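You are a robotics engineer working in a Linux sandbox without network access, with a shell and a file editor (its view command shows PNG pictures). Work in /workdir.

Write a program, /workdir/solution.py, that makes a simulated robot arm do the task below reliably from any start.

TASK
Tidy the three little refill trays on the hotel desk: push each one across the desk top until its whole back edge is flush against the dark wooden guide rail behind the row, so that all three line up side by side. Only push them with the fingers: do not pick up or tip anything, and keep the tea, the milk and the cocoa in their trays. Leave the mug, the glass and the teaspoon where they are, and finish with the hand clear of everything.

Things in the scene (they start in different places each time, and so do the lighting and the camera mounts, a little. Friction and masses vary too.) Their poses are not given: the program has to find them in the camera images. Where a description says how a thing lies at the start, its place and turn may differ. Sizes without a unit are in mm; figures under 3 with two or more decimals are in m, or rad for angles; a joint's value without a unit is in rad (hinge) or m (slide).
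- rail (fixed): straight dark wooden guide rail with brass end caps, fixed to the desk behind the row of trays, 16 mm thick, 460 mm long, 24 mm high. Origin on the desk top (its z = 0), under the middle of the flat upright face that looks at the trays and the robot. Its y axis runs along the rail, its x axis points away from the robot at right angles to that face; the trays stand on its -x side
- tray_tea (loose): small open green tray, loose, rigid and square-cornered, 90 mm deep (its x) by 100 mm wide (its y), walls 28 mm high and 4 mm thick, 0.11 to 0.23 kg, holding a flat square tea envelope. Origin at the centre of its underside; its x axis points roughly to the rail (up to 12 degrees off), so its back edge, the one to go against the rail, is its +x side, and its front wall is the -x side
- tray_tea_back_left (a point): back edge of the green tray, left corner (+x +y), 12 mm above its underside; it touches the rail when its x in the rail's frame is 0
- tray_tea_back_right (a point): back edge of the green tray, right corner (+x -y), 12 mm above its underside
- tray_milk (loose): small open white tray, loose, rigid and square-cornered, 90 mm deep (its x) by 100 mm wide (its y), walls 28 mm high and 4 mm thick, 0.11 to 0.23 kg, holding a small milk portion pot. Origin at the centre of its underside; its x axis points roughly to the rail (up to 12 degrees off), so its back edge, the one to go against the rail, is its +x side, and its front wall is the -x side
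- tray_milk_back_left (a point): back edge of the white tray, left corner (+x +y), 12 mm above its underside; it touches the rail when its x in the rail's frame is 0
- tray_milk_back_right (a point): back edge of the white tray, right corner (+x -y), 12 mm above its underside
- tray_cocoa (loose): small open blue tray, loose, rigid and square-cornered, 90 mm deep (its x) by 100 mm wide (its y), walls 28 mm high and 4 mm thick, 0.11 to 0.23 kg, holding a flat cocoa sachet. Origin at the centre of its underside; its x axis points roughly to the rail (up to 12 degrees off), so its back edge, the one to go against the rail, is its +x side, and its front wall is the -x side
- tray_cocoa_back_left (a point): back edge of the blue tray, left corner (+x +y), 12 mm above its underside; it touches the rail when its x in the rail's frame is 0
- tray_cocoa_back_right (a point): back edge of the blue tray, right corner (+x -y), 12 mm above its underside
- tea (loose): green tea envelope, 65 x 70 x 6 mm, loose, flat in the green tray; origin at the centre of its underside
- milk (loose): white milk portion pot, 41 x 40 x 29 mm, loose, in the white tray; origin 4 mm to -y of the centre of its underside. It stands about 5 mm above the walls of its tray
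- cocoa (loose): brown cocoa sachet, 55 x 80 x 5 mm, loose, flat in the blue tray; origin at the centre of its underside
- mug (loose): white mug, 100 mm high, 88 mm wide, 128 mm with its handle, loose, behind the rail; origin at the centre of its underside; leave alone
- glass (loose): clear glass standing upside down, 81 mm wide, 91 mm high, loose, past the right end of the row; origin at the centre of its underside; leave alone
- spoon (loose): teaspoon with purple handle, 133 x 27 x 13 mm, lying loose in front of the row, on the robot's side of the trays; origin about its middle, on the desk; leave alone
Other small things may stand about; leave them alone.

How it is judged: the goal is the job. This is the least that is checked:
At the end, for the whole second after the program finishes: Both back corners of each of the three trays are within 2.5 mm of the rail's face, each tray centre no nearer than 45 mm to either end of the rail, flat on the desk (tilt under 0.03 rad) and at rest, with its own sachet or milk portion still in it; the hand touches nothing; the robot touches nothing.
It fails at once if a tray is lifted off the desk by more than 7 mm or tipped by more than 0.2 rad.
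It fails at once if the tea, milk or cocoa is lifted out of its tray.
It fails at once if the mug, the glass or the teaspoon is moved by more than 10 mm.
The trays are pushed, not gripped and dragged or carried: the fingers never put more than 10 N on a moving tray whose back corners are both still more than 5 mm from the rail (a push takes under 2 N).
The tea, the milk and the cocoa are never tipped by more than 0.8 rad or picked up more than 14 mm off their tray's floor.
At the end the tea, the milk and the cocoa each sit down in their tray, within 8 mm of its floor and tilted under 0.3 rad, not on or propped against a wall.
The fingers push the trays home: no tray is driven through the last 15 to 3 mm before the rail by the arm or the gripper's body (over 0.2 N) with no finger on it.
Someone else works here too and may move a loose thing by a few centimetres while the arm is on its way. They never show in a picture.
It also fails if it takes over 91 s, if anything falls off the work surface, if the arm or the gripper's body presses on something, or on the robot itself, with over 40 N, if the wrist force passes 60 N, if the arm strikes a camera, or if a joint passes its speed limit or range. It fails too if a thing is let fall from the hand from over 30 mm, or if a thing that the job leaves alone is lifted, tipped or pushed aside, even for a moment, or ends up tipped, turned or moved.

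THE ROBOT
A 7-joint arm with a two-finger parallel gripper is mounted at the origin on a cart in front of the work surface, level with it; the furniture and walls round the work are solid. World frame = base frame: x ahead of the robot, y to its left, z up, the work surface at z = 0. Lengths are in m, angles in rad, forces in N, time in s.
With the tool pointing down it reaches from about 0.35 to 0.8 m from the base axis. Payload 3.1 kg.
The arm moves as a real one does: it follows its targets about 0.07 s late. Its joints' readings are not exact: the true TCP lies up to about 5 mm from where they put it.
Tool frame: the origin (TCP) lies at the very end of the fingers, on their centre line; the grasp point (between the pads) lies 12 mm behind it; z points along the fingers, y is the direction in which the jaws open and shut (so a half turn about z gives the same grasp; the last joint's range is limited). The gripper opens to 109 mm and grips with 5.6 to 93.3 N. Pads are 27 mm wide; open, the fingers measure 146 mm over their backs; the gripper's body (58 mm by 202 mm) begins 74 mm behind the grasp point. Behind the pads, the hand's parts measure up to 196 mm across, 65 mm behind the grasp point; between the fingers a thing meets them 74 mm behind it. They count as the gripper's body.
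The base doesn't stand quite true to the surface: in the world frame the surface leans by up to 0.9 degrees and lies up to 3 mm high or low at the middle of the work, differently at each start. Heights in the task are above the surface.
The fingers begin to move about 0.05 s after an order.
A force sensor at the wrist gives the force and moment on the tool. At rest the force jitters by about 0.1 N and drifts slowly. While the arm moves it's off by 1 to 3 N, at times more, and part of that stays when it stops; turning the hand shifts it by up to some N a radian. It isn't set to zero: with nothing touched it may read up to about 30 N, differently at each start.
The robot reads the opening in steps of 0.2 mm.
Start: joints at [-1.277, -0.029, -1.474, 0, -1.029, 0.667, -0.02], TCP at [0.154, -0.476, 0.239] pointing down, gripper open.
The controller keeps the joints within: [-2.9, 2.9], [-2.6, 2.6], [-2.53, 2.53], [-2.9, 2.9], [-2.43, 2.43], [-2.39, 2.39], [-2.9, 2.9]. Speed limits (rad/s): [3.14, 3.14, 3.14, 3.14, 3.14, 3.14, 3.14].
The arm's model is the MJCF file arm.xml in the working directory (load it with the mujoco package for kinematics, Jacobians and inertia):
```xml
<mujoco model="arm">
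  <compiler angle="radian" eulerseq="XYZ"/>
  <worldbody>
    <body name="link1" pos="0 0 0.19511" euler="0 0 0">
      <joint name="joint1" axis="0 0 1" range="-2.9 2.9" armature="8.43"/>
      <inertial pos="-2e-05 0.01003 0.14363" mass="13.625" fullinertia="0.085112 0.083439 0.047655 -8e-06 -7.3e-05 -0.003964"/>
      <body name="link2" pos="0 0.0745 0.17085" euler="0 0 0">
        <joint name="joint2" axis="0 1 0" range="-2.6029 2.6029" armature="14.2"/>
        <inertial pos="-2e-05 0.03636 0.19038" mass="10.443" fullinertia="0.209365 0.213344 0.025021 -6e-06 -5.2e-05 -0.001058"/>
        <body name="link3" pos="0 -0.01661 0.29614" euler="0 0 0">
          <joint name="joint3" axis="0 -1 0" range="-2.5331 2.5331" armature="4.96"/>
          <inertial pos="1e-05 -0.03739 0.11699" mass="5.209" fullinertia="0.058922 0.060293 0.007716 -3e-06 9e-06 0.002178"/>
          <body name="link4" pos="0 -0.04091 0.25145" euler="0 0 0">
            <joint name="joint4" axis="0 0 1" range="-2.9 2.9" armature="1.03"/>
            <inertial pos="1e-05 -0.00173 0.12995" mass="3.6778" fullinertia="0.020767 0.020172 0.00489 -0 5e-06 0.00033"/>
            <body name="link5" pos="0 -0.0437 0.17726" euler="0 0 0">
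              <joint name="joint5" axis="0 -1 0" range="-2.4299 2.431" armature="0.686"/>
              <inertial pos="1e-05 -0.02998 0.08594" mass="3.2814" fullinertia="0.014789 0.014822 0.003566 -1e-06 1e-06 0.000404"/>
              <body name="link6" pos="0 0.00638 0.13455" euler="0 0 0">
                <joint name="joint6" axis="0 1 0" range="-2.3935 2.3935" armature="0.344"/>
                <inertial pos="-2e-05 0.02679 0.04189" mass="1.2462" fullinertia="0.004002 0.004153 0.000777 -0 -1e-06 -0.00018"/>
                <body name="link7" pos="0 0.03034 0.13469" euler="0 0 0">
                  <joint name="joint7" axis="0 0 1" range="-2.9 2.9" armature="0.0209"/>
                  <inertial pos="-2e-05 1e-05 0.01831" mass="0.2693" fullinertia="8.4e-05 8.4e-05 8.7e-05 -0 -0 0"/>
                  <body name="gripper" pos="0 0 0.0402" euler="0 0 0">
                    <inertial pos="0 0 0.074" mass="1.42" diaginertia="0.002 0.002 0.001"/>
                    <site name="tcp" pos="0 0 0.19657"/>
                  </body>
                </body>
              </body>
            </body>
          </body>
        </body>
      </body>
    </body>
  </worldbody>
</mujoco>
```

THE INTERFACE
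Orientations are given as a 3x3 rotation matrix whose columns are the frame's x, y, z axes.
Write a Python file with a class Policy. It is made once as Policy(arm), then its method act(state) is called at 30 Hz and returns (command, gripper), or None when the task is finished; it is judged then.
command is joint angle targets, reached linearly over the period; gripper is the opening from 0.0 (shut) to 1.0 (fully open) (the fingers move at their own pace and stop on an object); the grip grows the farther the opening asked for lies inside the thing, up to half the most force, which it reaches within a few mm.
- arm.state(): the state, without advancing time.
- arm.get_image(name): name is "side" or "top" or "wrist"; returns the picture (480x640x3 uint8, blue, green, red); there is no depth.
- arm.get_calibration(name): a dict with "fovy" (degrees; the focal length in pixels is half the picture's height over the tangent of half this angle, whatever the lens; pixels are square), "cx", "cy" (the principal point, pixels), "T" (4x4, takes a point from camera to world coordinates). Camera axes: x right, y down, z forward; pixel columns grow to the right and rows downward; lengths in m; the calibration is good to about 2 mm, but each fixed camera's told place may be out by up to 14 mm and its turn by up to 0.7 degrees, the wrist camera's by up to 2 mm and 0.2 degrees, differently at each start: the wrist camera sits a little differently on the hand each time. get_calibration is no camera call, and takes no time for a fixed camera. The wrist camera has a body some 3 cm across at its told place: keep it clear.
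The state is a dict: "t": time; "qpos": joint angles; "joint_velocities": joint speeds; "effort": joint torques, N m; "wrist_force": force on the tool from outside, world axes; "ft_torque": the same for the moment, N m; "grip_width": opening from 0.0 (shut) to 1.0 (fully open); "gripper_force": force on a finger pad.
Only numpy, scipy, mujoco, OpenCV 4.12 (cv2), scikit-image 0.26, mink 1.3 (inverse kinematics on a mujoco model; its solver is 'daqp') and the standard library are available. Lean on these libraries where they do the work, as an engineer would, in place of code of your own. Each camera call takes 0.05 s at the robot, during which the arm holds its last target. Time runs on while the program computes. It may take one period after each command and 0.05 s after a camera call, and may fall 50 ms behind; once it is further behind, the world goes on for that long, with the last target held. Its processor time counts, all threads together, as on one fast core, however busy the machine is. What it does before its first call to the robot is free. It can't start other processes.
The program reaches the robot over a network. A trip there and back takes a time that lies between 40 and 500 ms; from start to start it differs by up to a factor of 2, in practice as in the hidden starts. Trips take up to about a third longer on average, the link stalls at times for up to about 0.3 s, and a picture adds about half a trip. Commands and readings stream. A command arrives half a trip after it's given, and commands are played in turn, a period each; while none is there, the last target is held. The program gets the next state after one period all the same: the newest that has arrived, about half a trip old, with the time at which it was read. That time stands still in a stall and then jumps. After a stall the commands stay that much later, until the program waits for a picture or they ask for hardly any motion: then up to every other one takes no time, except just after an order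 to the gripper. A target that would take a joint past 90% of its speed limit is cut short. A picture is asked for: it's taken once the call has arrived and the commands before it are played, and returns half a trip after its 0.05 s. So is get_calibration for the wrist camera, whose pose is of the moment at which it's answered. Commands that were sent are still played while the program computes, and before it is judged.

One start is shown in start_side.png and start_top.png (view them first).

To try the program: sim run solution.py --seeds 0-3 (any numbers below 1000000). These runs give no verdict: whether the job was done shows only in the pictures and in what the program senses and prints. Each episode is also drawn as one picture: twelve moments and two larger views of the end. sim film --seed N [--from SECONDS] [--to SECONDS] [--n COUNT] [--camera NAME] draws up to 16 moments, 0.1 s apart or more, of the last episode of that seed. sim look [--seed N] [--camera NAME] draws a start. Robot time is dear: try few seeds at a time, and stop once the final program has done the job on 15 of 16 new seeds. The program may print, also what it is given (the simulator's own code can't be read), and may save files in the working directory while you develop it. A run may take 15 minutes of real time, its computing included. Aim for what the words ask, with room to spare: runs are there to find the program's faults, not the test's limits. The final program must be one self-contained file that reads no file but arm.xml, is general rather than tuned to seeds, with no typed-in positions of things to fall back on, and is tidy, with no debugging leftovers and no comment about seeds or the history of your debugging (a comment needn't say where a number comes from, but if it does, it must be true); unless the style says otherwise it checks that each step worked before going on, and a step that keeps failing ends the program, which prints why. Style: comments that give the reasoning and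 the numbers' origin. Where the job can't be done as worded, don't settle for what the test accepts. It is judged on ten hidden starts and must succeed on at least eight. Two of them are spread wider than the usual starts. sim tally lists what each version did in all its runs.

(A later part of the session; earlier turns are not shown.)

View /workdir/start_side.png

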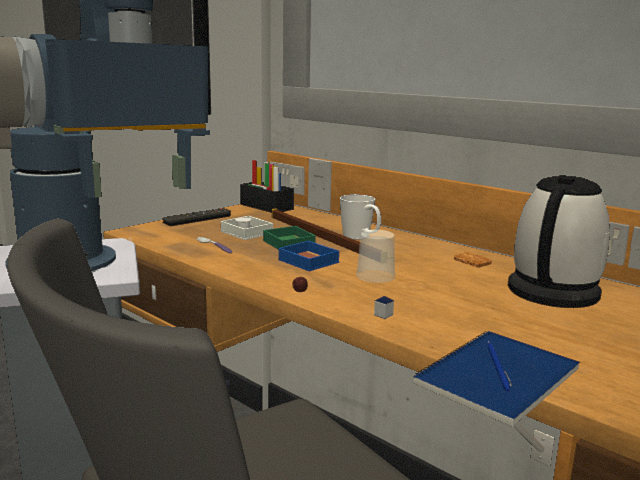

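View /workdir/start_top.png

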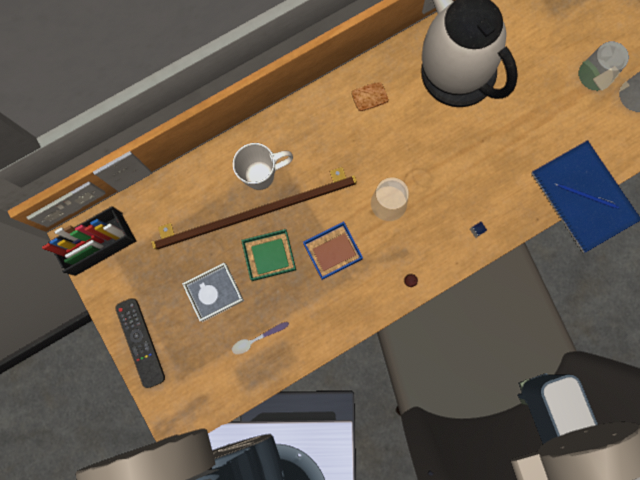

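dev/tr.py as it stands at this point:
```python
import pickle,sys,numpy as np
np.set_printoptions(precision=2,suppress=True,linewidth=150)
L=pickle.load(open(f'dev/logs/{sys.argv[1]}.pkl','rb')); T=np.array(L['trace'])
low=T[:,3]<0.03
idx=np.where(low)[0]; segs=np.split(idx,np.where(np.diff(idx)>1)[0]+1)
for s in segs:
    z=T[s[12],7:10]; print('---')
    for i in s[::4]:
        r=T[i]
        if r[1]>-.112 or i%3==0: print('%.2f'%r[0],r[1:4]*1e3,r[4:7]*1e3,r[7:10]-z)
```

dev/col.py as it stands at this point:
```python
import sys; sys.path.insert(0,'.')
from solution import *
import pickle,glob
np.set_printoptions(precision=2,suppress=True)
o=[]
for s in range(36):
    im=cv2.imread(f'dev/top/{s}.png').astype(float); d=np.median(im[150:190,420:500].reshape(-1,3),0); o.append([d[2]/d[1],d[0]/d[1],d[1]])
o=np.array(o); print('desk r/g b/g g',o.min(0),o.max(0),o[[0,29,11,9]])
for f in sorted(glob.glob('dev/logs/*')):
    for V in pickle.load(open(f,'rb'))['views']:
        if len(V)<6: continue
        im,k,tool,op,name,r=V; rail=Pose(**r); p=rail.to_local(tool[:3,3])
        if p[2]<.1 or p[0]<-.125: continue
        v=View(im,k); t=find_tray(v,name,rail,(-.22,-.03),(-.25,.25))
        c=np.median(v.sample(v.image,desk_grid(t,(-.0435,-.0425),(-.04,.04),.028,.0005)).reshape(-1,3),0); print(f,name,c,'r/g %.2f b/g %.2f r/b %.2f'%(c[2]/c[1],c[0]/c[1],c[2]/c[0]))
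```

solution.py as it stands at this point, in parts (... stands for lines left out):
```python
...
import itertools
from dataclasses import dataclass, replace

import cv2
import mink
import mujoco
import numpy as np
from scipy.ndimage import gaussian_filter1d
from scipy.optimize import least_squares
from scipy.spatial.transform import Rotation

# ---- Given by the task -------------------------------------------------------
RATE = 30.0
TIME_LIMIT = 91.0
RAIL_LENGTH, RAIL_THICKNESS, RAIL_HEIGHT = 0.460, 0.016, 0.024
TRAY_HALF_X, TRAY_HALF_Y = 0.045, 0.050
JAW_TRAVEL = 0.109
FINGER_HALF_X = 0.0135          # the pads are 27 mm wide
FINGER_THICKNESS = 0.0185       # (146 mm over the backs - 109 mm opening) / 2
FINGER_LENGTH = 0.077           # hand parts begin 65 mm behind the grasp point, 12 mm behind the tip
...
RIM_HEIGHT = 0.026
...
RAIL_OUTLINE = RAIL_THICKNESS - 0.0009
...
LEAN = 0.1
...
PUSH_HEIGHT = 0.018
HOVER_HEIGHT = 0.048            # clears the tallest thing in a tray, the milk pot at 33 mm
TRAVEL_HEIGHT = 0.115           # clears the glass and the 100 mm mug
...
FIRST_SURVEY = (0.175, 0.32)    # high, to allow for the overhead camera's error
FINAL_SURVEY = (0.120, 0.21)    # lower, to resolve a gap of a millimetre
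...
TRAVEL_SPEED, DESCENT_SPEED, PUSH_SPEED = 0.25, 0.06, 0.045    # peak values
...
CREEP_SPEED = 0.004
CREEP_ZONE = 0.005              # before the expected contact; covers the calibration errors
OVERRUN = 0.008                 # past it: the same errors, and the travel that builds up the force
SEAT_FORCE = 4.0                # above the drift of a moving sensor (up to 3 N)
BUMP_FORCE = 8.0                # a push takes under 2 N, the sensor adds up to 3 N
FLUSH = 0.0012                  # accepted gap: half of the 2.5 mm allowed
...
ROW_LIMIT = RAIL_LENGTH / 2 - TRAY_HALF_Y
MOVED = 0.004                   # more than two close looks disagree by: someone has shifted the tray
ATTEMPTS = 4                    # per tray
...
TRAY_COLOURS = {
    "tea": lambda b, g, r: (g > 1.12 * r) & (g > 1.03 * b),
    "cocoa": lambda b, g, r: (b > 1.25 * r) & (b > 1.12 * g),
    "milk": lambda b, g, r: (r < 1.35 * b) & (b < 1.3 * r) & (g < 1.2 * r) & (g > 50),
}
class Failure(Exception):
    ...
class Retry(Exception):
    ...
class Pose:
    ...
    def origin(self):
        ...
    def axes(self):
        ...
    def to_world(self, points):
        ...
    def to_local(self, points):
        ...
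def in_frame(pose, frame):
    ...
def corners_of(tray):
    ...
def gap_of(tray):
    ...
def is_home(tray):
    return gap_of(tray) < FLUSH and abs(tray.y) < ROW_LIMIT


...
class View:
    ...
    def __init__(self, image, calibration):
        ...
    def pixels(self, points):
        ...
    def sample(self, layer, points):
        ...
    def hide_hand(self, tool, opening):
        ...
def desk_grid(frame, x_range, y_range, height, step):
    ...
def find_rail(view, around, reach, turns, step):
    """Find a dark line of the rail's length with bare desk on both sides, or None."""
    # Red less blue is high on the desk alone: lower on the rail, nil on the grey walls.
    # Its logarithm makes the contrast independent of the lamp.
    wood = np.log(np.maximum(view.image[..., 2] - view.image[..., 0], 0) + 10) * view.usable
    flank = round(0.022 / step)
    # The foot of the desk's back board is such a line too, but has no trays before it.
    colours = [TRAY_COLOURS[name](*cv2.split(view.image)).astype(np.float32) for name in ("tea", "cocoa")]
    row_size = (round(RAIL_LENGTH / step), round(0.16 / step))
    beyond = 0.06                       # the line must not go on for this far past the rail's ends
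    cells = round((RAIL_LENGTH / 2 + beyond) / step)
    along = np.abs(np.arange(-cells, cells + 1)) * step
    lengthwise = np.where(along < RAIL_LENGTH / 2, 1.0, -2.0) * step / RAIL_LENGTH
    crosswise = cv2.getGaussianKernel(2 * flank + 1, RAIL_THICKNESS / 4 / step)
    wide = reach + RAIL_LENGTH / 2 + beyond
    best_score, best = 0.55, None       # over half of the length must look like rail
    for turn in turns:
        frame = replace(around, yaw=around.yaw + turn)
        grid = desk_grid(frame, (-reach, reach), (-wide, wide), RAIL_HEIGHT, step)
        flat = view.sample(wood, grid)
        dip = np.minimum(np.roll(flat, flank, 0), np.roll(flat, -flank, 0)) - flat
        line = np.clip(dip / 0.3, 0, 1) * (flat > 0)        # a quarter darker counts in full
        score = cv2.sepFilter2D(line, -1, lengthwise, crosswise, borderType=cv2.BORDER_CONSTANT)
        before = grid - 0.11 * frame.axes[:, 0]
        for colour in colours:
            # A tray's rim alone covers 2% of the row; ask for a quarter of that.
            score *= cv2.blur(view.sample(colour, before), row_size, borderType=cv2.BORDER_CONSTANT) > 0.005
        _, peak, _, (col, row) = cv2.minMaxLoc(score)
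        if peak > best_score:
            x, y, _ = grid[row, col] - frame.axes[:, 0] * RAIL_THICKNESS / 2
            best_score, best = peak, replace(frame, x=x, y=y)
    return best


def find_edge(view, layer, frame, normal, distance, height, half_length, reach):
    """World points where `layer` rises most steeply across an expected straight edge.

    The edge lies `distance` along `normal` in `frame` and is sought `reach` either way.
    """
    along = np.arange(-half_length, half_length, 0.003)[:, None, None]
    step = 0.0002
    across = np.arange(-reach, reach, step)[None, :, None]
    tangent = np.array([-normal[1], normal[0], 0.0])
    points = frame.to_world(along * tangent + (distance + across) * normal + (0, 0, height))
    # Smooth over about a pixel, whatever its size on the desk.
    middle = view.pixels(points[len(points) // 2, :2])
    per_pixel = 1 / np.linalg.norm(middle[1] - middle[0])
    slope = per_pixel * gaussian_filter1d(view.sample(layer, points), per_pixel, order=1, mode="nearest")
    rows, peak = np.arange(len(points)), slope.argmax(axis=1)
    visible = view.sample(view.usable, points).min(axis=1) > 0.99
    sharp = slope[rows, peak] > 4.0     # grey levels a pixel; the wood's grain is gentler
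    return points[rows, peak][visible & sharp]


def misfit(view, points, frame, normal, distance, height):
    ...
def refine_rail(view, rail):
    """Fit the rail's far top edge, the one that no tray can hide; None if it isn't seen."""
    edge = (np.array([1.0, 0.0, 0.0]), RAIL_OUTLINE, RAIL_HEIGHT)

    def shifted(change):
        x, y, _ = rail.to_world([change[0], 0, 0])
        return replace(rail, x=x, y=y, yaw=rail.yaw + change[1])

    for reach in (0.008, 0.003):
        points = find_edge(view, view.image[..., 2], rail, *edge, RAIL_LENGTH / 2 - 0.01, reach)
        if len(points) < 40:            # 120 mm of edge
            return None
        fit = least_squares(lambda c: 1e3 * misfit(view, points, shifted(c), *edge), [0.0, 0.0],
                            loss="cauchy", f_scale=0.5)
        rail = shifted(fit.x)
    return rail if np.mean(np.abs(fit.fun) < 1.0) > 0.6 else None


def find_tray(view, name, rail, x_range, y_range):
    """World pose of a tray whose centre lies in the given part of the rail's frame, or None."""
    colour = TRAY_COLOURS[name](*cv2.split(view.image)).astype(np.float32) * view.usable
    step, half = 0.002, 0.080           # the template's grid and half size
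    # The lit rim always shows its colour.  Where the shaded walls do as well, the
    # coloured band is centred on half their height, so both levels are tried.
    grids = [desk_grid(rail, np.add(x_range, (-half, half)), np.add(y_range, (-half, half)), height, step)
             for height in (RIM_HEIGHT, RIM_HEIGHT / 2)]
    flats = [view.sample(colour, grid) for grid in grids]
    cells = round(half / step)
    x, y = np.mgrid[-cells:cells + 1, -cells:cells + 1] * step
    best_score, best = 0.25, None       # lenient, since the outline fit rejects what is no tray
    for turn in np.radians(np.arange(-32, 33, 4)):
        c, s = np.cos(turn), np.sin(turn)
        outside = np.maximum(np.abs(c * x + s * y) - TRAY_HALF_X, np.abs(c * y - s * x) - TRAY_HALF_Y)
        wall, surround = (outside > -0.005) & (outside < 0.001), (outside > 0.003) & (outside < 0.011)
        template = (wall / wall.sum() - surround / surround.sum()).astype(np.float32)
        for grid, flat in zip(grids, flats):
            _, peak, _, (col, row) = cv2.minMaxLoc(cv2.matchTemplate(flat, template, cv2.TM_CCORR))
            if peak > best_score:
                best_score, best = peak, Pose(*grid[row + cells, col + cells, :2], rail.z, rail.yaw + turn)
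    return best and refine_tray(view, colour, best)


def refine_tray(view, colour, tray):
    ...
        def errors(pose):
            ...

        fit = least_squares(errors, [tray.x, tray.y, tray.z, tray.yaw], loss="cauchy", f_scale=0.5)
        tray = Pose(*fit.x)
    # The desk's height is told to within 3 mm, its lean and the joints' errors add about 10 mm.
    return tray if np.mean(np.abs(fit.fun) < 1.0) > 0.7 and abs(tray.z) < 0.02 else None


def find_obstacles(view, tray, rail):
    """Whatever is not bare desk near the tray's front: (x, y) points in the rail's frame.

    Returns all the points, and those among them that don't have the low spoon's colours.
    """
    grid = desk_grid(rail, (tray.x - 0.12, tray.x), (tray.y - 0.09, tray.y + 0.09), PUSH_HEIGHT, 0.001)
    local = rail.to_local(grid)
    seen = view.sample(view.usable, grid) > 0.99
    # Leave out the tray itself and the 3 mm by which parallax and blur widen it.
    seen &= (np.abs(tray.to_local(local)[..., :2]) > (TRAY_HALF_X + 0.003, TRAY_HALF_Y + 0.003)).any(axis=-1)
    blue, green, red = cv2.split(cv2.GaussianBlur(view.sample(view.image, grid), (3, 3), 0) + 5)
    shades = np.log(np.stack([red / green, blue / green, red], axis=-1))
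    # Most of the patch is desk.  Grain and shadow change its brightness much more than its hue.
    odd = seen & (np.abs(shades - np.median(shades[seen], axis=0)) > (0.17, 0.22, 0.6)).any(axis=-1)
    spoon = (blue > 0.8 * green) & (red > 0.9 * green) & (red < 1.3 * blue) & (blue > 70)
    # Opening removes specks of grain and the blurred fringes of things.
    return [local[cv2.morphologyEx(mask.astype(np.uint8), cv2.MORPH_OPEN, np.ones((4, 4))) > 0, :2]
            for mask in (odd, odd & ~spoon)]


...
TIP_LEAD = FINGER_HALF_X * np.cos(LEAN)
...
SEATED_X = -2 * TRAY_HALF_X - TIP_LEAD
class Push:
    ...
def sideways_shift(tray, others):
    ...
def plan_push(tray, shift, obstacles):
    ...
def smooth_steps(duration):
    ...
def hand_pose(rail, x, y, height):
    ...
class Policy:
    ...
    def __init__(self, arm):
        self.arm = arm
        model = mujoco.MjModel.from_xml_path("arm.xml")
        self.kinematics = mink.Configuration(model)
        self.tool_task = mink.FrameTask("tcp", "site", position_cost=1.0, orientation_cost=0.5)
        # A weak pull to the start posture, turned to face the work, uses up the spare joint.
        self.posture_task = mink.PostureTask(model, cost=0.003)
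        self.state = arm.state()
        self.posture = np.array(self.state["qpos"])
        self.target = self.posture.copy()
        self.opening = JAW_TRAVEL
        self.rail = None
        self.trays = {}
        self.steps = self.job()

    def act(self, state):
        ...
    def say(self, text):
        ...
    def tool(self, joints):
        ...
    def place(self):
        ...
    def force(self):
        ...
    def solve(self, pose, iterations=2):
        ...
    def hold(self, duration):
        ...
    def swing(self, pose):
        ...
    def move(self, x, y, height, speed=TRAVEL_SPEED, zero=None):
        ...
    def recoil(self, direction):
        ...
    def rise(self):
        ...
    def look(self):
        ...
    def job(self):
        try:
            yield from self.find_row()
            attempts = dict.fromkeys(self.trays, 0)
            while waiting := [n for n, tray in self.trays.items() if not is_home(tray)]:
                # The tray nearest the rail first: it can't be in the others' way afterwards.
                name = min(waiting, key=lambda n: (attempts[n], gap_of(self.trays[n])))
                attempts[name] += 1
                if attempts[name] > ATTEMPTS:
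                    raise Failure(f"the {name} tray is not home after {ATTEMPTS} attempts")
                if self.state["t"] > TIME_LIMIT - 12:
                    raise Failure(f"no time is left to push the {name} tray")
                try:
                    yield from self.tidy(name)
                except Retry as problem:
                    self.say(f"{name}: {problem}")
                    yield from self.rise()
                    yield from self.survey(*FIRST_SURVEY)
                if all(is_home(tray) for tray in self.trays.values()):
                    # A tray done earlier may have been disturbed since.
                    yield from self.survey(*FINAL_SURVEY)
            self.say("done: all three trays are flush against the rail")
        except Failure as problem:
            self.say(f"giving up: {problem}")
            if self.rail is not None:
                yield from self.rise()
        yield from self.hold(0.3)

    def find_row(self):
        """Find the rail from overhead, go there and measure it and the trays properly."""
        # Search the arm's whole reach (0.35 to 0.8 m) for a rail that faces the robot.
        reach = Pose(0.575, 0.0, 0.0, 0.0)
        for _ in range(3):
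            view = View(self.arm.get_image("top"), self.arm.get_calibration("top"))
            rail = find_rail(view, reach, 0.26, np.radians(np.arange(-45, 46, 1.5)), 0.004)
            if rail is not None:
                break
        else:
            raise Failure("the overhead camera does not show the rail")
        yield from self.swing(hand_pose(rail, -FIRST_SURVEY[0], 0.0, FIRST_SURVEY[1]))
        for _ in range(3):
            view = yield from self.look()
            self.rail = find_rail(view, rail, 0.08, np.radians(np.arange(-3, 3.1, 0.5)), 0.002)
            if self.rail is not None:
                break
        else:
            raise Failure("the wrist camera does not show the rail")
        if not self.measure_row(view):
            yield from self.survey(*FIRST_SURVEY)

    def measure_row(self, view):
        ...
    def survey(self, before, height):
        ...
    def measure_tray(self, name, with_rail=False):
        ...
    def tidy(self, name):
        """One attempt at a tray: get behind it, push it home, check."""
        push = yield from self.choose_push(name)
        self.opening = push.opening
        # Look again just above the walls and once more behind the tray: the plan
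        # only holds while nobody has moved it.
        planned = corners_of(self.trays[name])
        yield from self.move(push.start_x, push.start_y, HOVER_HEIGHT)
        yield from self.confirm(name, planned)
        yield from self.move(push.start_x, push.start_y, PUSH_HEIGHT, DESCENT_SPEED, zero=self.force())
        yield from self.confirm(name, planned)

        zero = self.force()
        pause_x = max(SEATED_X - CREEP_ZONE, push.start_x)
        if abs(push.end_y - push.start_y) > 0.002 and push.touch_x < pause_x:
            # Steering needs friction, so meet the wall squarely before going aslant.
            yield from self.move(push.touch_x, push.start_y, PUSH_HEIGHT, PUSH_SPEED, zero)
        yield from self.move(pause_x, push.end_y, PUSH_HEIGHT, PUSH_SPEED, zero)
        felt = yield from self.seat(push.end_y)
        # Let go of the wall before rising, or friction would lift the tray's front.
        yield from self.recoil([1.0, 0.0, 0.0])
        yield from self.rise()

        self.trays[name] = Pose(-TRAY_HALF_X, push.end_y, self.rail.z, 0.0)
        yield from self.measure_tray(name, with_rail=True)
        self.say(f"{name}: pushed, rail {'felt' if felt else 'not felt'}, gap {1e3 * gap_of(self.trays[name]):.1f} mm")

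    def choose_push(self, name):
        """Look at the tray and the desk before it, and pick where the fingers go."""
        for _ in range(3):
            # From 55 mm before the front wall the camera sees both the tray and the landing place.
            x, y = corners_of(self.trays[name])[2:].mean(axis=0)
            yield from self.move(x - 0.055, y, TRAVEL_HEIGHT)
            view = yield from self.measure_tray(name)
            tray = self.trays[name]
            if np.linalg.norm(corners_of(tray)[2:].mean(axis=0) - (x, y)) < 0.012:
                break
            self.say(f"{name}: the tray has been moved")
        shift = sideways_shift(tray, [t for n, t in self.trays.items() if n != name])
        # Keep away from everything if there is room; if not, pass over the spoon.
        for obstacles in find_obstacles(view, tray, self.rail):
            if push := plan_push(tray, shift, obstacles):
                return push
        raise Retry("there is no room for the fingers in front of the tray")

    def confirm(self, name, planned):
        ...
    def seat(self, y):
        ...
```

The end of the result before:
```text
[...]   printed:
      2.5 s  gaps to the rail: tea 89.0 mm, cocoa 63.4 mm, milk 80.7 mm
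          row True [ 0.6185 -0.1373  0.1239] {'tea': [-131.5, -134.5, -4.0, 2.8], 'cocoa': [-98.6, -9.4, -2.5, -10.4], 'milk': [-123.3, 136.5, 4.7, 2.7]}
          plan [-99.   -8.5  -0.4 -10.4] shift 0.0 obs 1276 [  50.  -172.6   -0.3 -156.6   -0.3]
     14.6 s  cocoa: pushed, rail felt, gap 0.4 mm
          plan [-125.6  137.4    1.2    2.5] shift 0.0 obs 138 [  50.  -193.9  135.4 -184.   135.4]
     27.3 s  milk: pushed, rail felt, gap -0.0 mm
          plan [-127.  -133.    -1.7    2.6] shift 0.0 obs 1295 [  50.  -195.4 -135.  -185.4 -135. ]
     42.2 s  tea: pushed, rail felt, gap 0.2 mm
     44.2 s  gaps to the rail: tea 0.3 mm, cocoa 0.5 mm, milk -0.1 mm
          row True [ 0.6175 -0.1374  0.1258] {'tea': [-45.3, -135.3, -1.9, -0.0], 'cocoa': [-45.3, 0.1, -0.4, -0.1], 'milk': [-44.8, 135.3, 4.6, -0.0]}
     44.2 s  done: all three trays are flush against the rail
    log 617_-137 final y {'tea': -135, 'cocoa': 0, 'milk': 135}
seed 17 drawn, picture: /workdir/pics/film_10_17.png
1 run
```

```bash
cd /workdir; python -c "
from solution import *
import pickle
L=pickle.load(open('dev/logs/526_-62.pkl','rb'));V=L['views'];v=[x[0] for x in V]
for x in V:
    if len(x)==6: print(x[4],{k:round(a,4) for k,a in x[5].items()})
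cv2.imwrite('pics/m.png',np.vstack([np.hstack([v[1],v[2],v[5]]),np.hstack([v[6],v[9],v[-1]])]))"; python dev/tr.py 526_-62 | head -45
```

View /workdir/pics/m.png

```text
cocoa {'x': np.float64(0.5275), 'y': np.float64(-0.062), 'z': np.float64(-0.002), 'yaw': np.float64(0.0884)}
cocoa {'x': np.float64(0.5275), 'y': np.float64(-0.062), 'z': np.float64(-0.001), 'yaw': np.float64(0.0884)}
cocoa {'x': np.float64(0.5275), 'y': np.float64(-0.062), 'z': np.float64(-0.0013), 'yaw': np.float64(0.0884)}
cocoa {'x': np.float64(0.5251), 'y': np.float64(-0.0622), 'z': np.float64(-0.0023), 'yaw': np.float64(0.0884)}
tea {'x': np.float64(0.5251), 'y': np.float64(-0.0622), 'z': np.float64(-0.0013), 'yaw': np.float64(0.0884)}
tea {'x': np.float64(0.5251), 'y': np.float64(-0.0622), 'z': np.float64(-0.0002), 'yaw': np.float64(0.0884)}
tea {'x': np.float64(0.5251), 'y': np.float64(-0.0622), 'z': np.float64(-0.0004), 'yaw': np.float64(0.0884)}
tea {'x': np.float64(0.5276), 'y': np.float64(-0.062), 'z': np.float64(-0.0023), 'yaw': np.float64(0.0877)}
milk {'x': np.float64(0.5276), 'y': np.float64(-0.062), 'z': np.float64(-0.0007), 'yaw': np.float64(0.0877)}
milk {'x': np.float64(0.5276), 'y': np.float64(-0.062), 'z': np.float64(0.0008), 'yaw': np.float64(0.0877)}
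milk {'x': np.float64(0.5276), 'y': np.float64(-0.062), 'z': np.float64(-0.0001), 'yaw': np.float64(0.0877)}
milk {'x': np.float64(0.5265), 'y': np.float64(-0.0621), 'z': np.float64(-0.0002), 'yaw': np.float64(0.0883)}
---
7.97 [-163.21  130.95   28.67] [-161.73  131.     47.06] [-0.81 -0.6  -0.89]
8.37 [-163.23  130.94   18.01] [-163.47  130.96   26.78] [0. 0. 0.]
9.42 [-162.88  130.95   18.36] [-163.18  130.98   18.31] [-0.48 -0.92 -0.75]
9.83 [-156.87  130.95   18.32] [-163.05  130.99   18.06] [-0.72 -0.61 -0.62]
10.21 [-142.42  130.95   18.23] [-156.17  130.98   18.25] [-0.23  0.07 -1.08]
10.63 [-124.98  130.94   18.11] [-141.51  130.92   18.  ] [-1.54 -0.44  0.05]
11.01 [-112.36  130.94   18.03] [-124.86  130.77   17.93] [-1.04  0.08 -0.75]
11.15 [-110.13  130.94   18.02] [-119.55  130.81   17.9 ] [-0.99  0.03 -0.65]
11.24 [-108.9   130.94   18.01] [-116.58  130.9    17.89] [-0.66 -1.02 -0.97]
11.42 [-108.45  130.94   18.01] [-112.17  130.92   17.92] [-0.49 -0.36 -0.98]
11.53 [-108.41  130.94   18.01] [-110.25  130.92   17.94] [-0.66  0.07 -0.88]
11.69 [-108.41  130.94   18.01] [-108.85  130.93   17.97] [-0.9  -0.36 -0.92]
11.80 [-108.41  130.94   18.01] [-108.52  130.94   17.99] [-0.97 -0.56 -1.02]
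11.96 [-107.85  130.94   18.01] [-108.47  130.94   18.01] [-1.   -0.57 -0.64]
12.07 [-107.32  130.94   18.01] [-108.48  130.94   18.01] [-1.12 -0.49 -0.87]
12.23 [-106.78  130.94   18.01] [-108.07  130.96   18.05] [-1.14 -0.38 -0.72]
12.37 [-106.25  130.94   18.01] [-107.47  130.98   18.05] [-1.51 -0.93 -0.32]
12.49 [-105.72  130.94   18.01] [-107.16  130.97   18.03] [-1.34 -0.64 -0.31]
12.62 [-105.18  130.94   18.01] [-106.6   130.91   18.03] [-1.12 -0.46 -0.19]
12.77 [-104.65  130.94   18.01] [-106.05  130.9    18.02] [-1.37 -0.59  0.16]
12.85 [-104.25  130.94   18.01] [-105.72  130.91   18.01] [-1.12 -0.4   0.03]
12.94 [-103.98  130.94   18.01] [-105.4   130.91   18.01] [-0.92 -0.43  0.02]
12.99 [-103.85  130.94   18.01] [-105.21  130.92   18.  ] [-1.08 -0.66  0.16]
13.24 [-103.45  130.94   18.01] [-104.43  130.92   17.99] [-1.09 -0.73 -0.34]
13.41 [-102.92  130.94   18.01] [-104.42  130.92   18.  ] [-0.92 -0.74 -0.29]
13.56 [-102.38  130.94   18.01] [-103.83  130.94   18.  ] [-1.02 -0.51 -0.69]
13.70 [-101.85  130.94   18.01] [-103.48  131.02   18.  ] [-0.88 -0.49 -0.67]
13.83 [-101.32  130.94   18.01] [-102.9   131.01   17.99] [-0.71 -0.65 -0.52]
13.97 [-100.78  130.94   18.01] [-102.38  130.97   17.99] [-0.94 -0.56 -0.68]
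14.09 [-100.25  130.94   18.01] [-101.88  130.97   17.98] [-1.2  -0.35 -0.58]
14.22 [-99.72 130.94  18.01] [-101.35  130.97   17.98] [-0.53 -0.51 -0.57]
14.36 [-99.18 130.94  18.01] [-100.82  130.98   17.98] [-0.58 -0.73 -0.38]
14.49 [-98.65 130.94  18.01] [-100.29  130.98   17.98] [-0.58 -0.63 -0.32]
14.62 [-98.12 130.94  18.01] [-99.78 130.98  17.98] [-0.83 -0.67 -0.47]
14.77 [-97.58 130.94  18.01] [-99.19 130.98  17.98] [-0.86 -0.34 -1.03]
14.89 [-97.05 130.94  18.01] [-98.68 130.98  17.98] [-0.75 -0.45 -0.7 ]
15.03 [-96.52 130.94  18.01] [-98.12 130.98  17.98] [-0.78 -0.86 -0.5 ]
15.17 [-95.98 130.94  18.01] [-97.58 130.97  17.98] [-1.12 -0.46 -0.72]
15.30 [-95.45 130.94  18.01] [-97.05 130.97  17.99] [-1.29 -0.28 -0.36]
15.43 [-97.67 130.96  18.01] [-96.54 130.97  17.99] [-0.84 -0.29 -0.52]
15.57 [-101.75  130.98   18.  ] [-95.98 130.97  17.99] [-1.02 -0.43 -0.88]
15.69 [-101.73  130.98   20.5 ] [-95.48 130.97  17.99] [-0.84 -0.31 -0.8 ]
---
22.90 [-178.41 -145.42   18.68] [-178.63 -145.76   33.31] [ 0.23  0.51 -0.14]
Exception ignored on flushing sys.stdout:
BrokenPipeError: [Errno 32] Broken pipe
```

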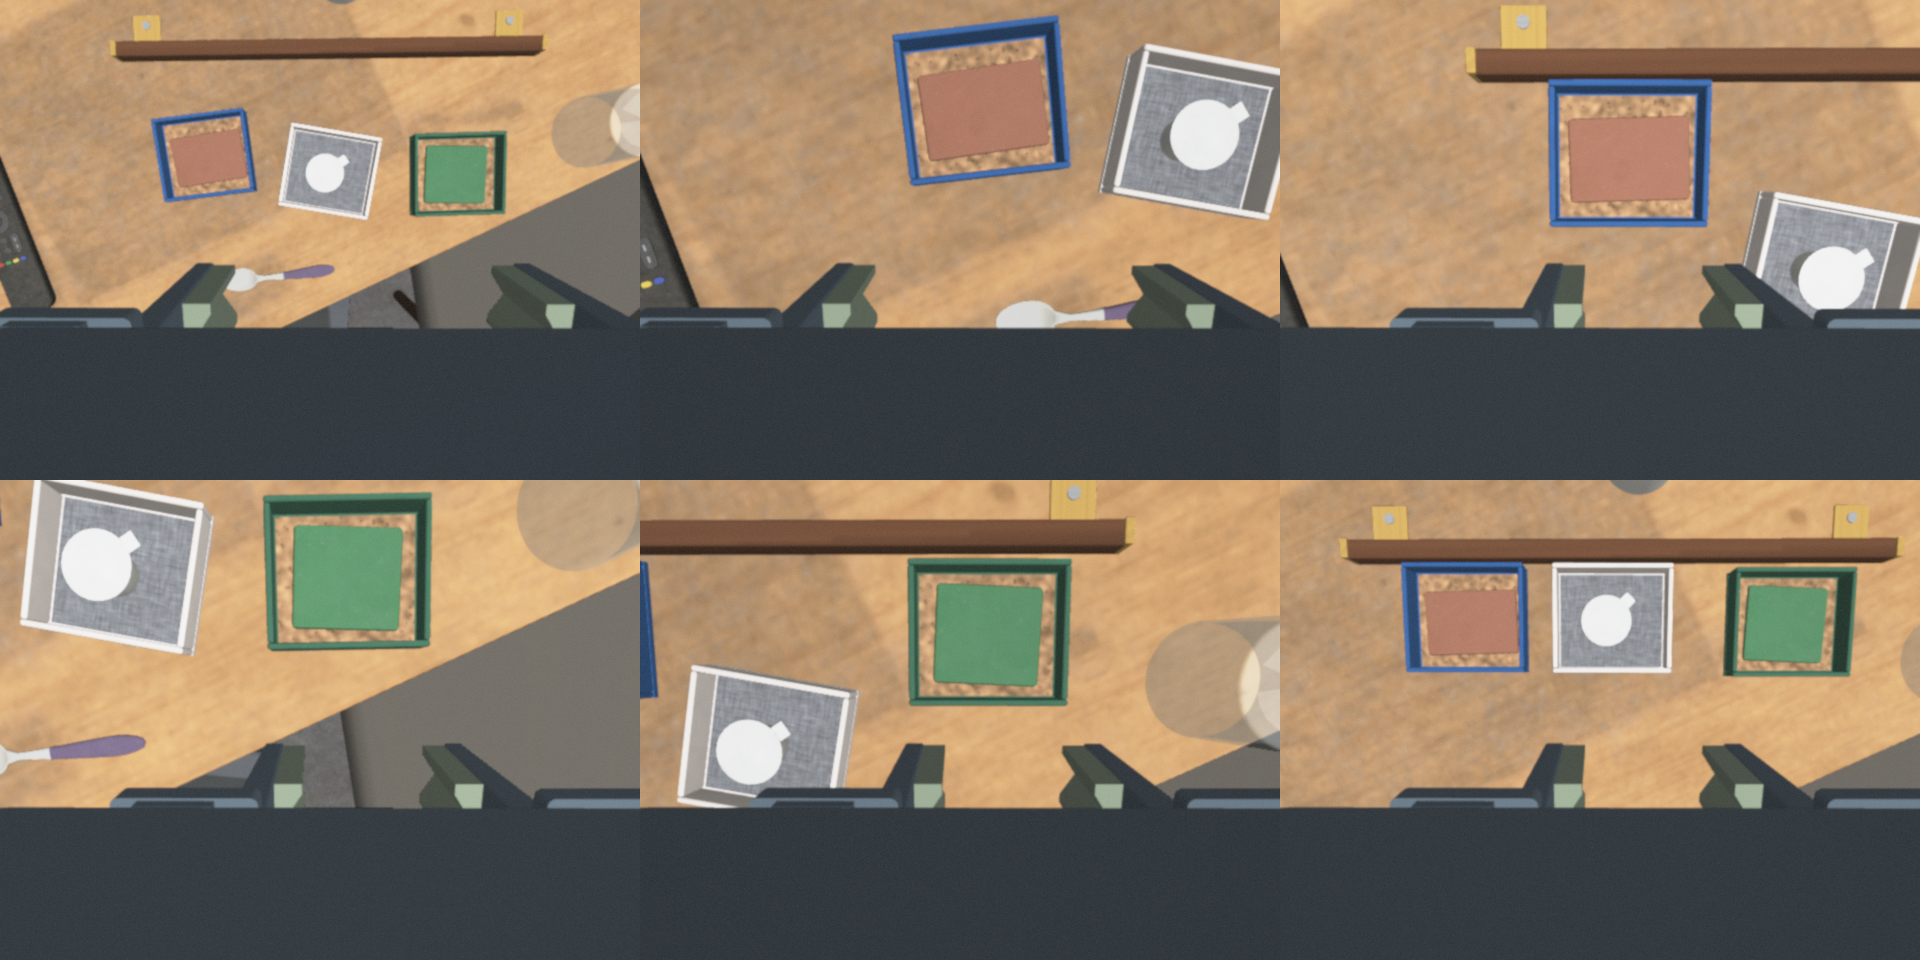

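```bash
cd /workdir; python - <<'E'
s=open('solution.py').read()
def rep(a,b):
    global s
    assert s.count(a)>=1,a
    s=s.replace(a,b)
def between(a,b,new):
    global s
    i=s.index(a); j=s.index(b,i); s=s[:i]+new+s[j:]
between("    # Red less blue is high","    flank = round",'''    # Green separates rail and desk best; its logarithm makes the contrast independent of the lamp.
    blue, green, red = cv2.split(view.image)
    light = np.log(green + 10) * view.usable
    wood = (red > 1.3 * blue).astype(np.float32)
''')
rep("TRAY_COLOURS[name](*cv2.split(view.image)).astype(np.float32) for name","TRAY_COLOURS[name](blue, green, red).astype(np.float32) for name")
rep('''        flat = view.sample(wood, grid)
        dip = np.minimum(np.roll(flat, flank, 0), np.roll(flat, -flank, 0)) - flat
''','''        flat = view.sample(light, grid)
        sides = flat * (view.sample(wood, grid) > 0.5)
        dip = np.minimum(np.roll(sides, flank, 0), np.roll(sides, -flank, 0)) - flat
''')
rep('''def find_edge(''','''def find_desk(view, rail):
    """The desk's outline in the rail's frame, as rows (a, b, c) with a x + b y + c < 0 inside."""
    grid = desk_grid(rail, (-0.5, 0.15), (-0.6, 0.6), 0.0, 0.004)
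    blue, _, red = cv2.split(view.sample(view.image, grid) + 5)
    warmth, local = np.log(red / blue), rail.to_local(grid)[..., :2]
    # Behind the rail there is mostly desk; the chair and the floor are under half as warm.
    wood = warmth > 0.7 * np.median(warmth[(local[..., 0] > 0) & (np.abs(local[..., 1]) < RAIL_LENGTH / 2)])
    _, labels, stats, _ = cv2.connectedComponentsWithStats(cv2.erode(wood.astype(np.uint8), np.ones((3, 3))))
    return ConvexHull(local[labels == 1 + stats[1:, cv2.CC_STAT_AREA].argmax()]).equations


def find_edge(''')
rep("from scipy.spatial.transform","from scipy.spatial import ConvexHull\nfrom scipy.spatial.transform")
between("    for reach in (0.008, 0.003):","def find_tray",'''    # The first search spans the rail's thickness, so that the step from rail to desk
    # is in it and outdoes the weaker one from the rail's shaded face to its top.
    green = np.ascontiguousarray(view.image[..., 1])
    for reach in (RAIL_THICKNESS, 0.003):
        points = find_edge(view, green, rail, *edge, RAIL_LENGTH / 2 - 0.01, reach)
        if len(points) < 40:            # 120 mm of edge
            return None
        fit = least_squares(lambda c: 1e3 * misfit(view, points, shifted(c), *edge), [0.0, 0.0],
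                            loss="cauchy", f_scale=0.5)
        rail = shifted(fit.x)
    # It is the far edge only if there is still dark rail 11 mm before it, and desk just after.
    before, after = np.median(view.sample(green, points + np.multiply.outer([[-0.011], [0.004]], rail.axes[:, 0])), axis=1)
    return rail if np.mean(np.abs(fit.fun) < 1.0) > 0.6 and before < 0.85 * after else None


''')
rep('''    before, after = np.median(view.sample(green, points + np.multiply.outer([[-0.011], [0.004]], rail.axes[:, 0])), axis=1)
''','''    probes = np.stack([points + offset * rail.axes[:, 0] for offset in (-0.011, 0.004)])
    before, after = np.median(view.sample(green, probes), axis=1)
''')
rep("def find_obstacles(view, tray, rail)","def find_obstacles(view, tray, rail, desk)")
rep('''    # Leave out the tray itself''','''    # What shows past the desk's edge lies far below; the outline is good to about 10 mm.
    seen &= (local[..., :2] @ desk[:, :2].T + desk[:, 2]).max(axis=-1) < -0.010
    # Leave out the tray itself''')
rep("find_obstacles(view, tray, self.rail)","find_obstacles(view, tray, self.rail, self.desk)")
rep("        self.rail = None\n","        self.rail = None\n        self.desk = None\n")
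rep('''        yield from self.swing(hand''','''        self.desk = find_desk(view, rail)
        yield from self.swing(hand''')
rep('''    return gap_of(tray) < FLUSH and''','''    # A tray that seems to be inside the rail has been mismeasured, so that does not count.
    return -2 * FLUSH < gap_of(tray) < FLUSH and''')
between("        self.trays[name] = Pose(-TRAY_HALF_X","    def choose_push",'''        if not felt:
            raise Retry("the rail was not felt where it was expected")
        self.trays[name] = Pose(-TRAY_HALF_X, push.end_y, self.rail.z, 0.0)
        yield from self.measure_tray(name, with_rail=True)
        self.say(f"{name}: pushed until the rail was felt, gap {1e3 * gap_of(self.trays[name]):.1f} mm")

''')
rep("        yield from self.rise()\n\n        if not felt","        yield from self.rise()\n        if not felt")
open('solution.py','w').write(s)
E
cat > dev/off2.py <<'E'
import sys; sys.path.insert(0,'.')
from solution import *
import solution,pickle,glob
np.set_printoptions(precision=2,suppress=True)
f=lambda p: p and np.array([p.x*1e3,p.y*1e3,p.z*1e3,np.degrees(p.yaw)])
mm=cv2.minMaxLoc; best=[0]
def M(a):
    r=mm(a); best[0]=max(best[0],r[1]); return r
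cv2.minMaxLoc=M
K=pickle.load(open('dev/q.pkl','rb'))[0][2]; tiles=[]; sc=[]
for s in range(36):
    im=cv2.imread(f'dev/top/{s}.png'); v=View(im,K); best[0]=0
    r=find_rail(v,Pose(.575,0,0,0),.26,np.radians(np.arange(-45,46,1.5)),.004); sc.append(best[0])
    p=v.pixels(r.to_world([[0,-.23,.024],[0,.23,.024]])).astype(int); cv2.line(im,tuple(p[0]),tuple(p[1]),(0,255,0),1)
    D=find_desk(v,r); g=desk_grid(r,(-.5,.15),(-.6,.6),0,.002); l=r.to_local(g); d=(l[...,:2]@D[:,:2].T+D[:,2]).max(-1)
    for q in v.pixels(g[abs(d+.01)<.001]).astype(int): cv2.circle(im,tuple(q),0,(255,255,0),1)
    tiles.append(cv2.resize(im[110:460,40:560],(330,222),interpolation=cv2.INTER_AREA))
print(np.array(sc))
cv2.imwrite('pics/m.png',np.vstack([np.hstack(tiles[i:i+6]) for i in range(0,36,6)]))
for fn in sorted(glob.glob('dev/logs/*')):
    V=pickle.load(open(fn,'rb'))['views']; v=View(*V[0][:2]); r0=find_rail(v,Pose(.575,0,0,0),.26,np.radians(np.arange(-45,46,1.5)),.004)
    w=View(*V[1][:2]); w.hide_hand(*V[1][2:4]); best[0]=0; r=find_rail(w,r0,.08,np.radians(np.arange(-3,3.1,.5)),.002); rr=refine_rail(w,r)
    print(fn,f(r0),f(r),round(best[0],2),f(in_frame(rr,r)))
    out=[]
    for d in (-.02,-.015,-.01,-.005,.005,.01,.015,.02):
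        x,y,_=rr.to_world([d,0,0]); q=refine_rail(w,replace(rr,x=x,y=y)); out.append(q and round(in_frame(q,rr).x*1e3,1))
    print('    from offsets',[o and float(o) for o in out]); out=[]
    for X in V[2:]:
        if rr.to_local(X[2][:3,3])[2]<.1 or rr.to_local(X[2][:3,3])[0]<-.13: continue
        w=View(*X[:2]); w.hide_hand(*X[2:4])
        for n in (X[4:5] or TRAY_COLOURS):
            t=find_tray(w,n,rr,(-.22,-.035),(-.25,.25)); q=refine_rail(w,replace(rr,z=t.z)); out.append(q and round(float(gap_of(in_frame(t,q)))*1e3,1))
    print('    gaps',out)
    if '526' in fn:
        for i,X in enumerate(V[1:],1):
            w=View(*X[:2]); w.hide_hand(*X[2:4]); t=find_tray(w,'milk',rr,(-.22,-.035),(-.06,.06)); print('  milk',i,rr.to_local(X[2][:3,3])*1e3,t and f(in_frame(t,rr)))
E
python dev/off2.py
```

View /workdir/pics/m.png

```text
[0.94 0.93 0.93 0.93 0.95 0.94 0.95 0.9  0.94 0.96 0.95 0.96 0.95 0.95
 0.96 0.95 0.94 0.96 0.94 0.94 0.95 0.94 0.93 0.95 0.96 0.94 0.94 0.9
 0.96 0.94 0.93 0.94 0.96 0.93 0.95 0.93]
dev/logs/0.pkl [559.69  26.41   0.    -1.5 ] [547.69  34.41   0.     0.  ] 0.96 [ 2.67 -0.    0.    0.35]
    from offsets [None, np.float64(-0.0), np.float64(-0.0), np.float64(-0.0), np.float64(-0.0), np.float64(-0.0), np.float64(-0.0), None]
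    gaps [0.0, -0.3, 0.1, 0.0, -0.0, -0.6]
dev/logs/526_-62.pkl [536.31 -69.25   0.     4.5 ] [537.54 -61.09   0.     5.5 ] 0.95 [ 4.26  0.    0.   -0.44]
    from offsets [None, np.float64(0.0), np.float64(-0.0), np.float64(-0.0), np.float64(-0.0), np.float64(-0.0), np.float64(0.0), None]
    gaps [3.4, 8.2, 4.2]
  milk 1 [-185.17   -6.29  320.01] [-124.06   -1.08    2.92  -10.29]
  milk 2 [-204.41  132.05  112.55] [-126.03   -1.22   -0.56  -10.18]
  milk 3 [-177.58  130.91   46.03] [-125.31   -1.57   -0.29  -10.18]
  milk 4 [-177.58  130.91   17.05] None
  milk 5 [-116.08  130.94  113.7 ] None
  milk 6 [-231.   -145.84  112.72] [-123.85   -2.1     1.15  -10.53]
  milk 7 [-195.13 -145.47   46.75] [-123.83   -2.09    0.98  -10.39]
  milk 8 [-195.13 -145.47   17.77] [-124.13   -1.98    0.69  -10.54]
  milk 9 [-118.73 -145.48  114.6 ] [-124.17   -1.23    1.13  -10.51]
  milk 10 [-236.69    6.98  112.73] [-125.82   -1.24   -0.79  -10.24]
  milk 11 [-199.35    6.77   47.31] [-124.22   -2.09    0.84  -10.28]
  milk 12 [-199.35    6.77   18.84] [-125.28   -1.68   -0.1   -10.27]
  milk 13 [-116.1     6.71  114.89] [-49.31   6.45  -0.19  -0.24]
  milk 14 [-135.28   -0.03  209.79] [-46.58   6.96   0.79  -0.1 ]
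dev/logs/612_-94.pkl [605.55 -99.35   0.     6.  ] [609.15 -94.99   0.     5.5 ] 0.96 [ 3.87 -0.    0.    0.31]
    from offsets [None, np.float64(-0.0), np.float64(0.0), np.float64(0.0), np.float64(0.0), np.float64(0.0), np.float64(-0.0), None]
    gaps [-0.1, 0.0, -0.1, -0.0, 0.0, 0.1]
dev/logs/617_-137.pkl [ 600.42 -131.81    0.      7.5 ] [ 613.1  -136.19    0.      7.5 ] 0.95 [ 4.35 -0.    0.   -0.39]
    from offsets [None, np.float64(-0.0), np.float64(0.0), np.float64(0.0), np.float64(-0.0), np.float64(-0.0), None, None]
    gaps [0.4, 0.0, 0.3, 0.4, 0.4, -0.1]
dev/logs/645_-72.pkl [624.92 -72.72   0.     1.5 ] [638.92 -72.6    0.     0.5 ] 0.95 [4.23 0.   0.   0.27]
    from offsets [None, np.float64(-0.0), np.float64(0.0), np.float64(0.0), np.float64(0.0), np.float64(0.0), np.float64(-0.0), None]
    gaps [-0.3, -0.1, -0.6, -0.3, -0.4, -1.0]
dev/logs/651_34.pkl [641.11  18.79   0.     7.5 ] [647.35  33.66   0.     7.  ] 0.96 [ 3.72 -0.    0.    0.14]
    from offsets [None, np.float64(-0.0), np.float64(0.0), np.float64(-0.0), np.float64(-0.0), np.float64(-0.0), np.float64(0.0), None]
    gaps [-0.1, -0.3, -0.0, 0.0, -0.0, -0.4]
dev/logs/664_22.pkl [659.42   5.48   0.    10.5 ] [660.43  21.94   0.    10.5 ] 0.95 [ 4.15 -0.    0.    0.34]
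    from offsets [None, np.float64(0.0), np.float64(-0.0), np.float64(-0.0), np.float64(-0.0), np.float64(-0.0), np.float64(-0.0), None]
    gaps [0.1, 0.1, -0.4, 0.3, 0.2, -0.3]
dev/logs/688_-25.pkl [697.16 -23.17   0.    15.  ] [682.6  -23.06   0.    15.5 ] 0.96 [ 4.3  -0.    0.    0.25]
    from offsets [None, np.float64(-0.0), np.float64(0.0), np.float64(0.0), np.float64(0.0), np.float64(0.0), np.float64(0.0), None]
    gaps [-0.1, -0.6]
```

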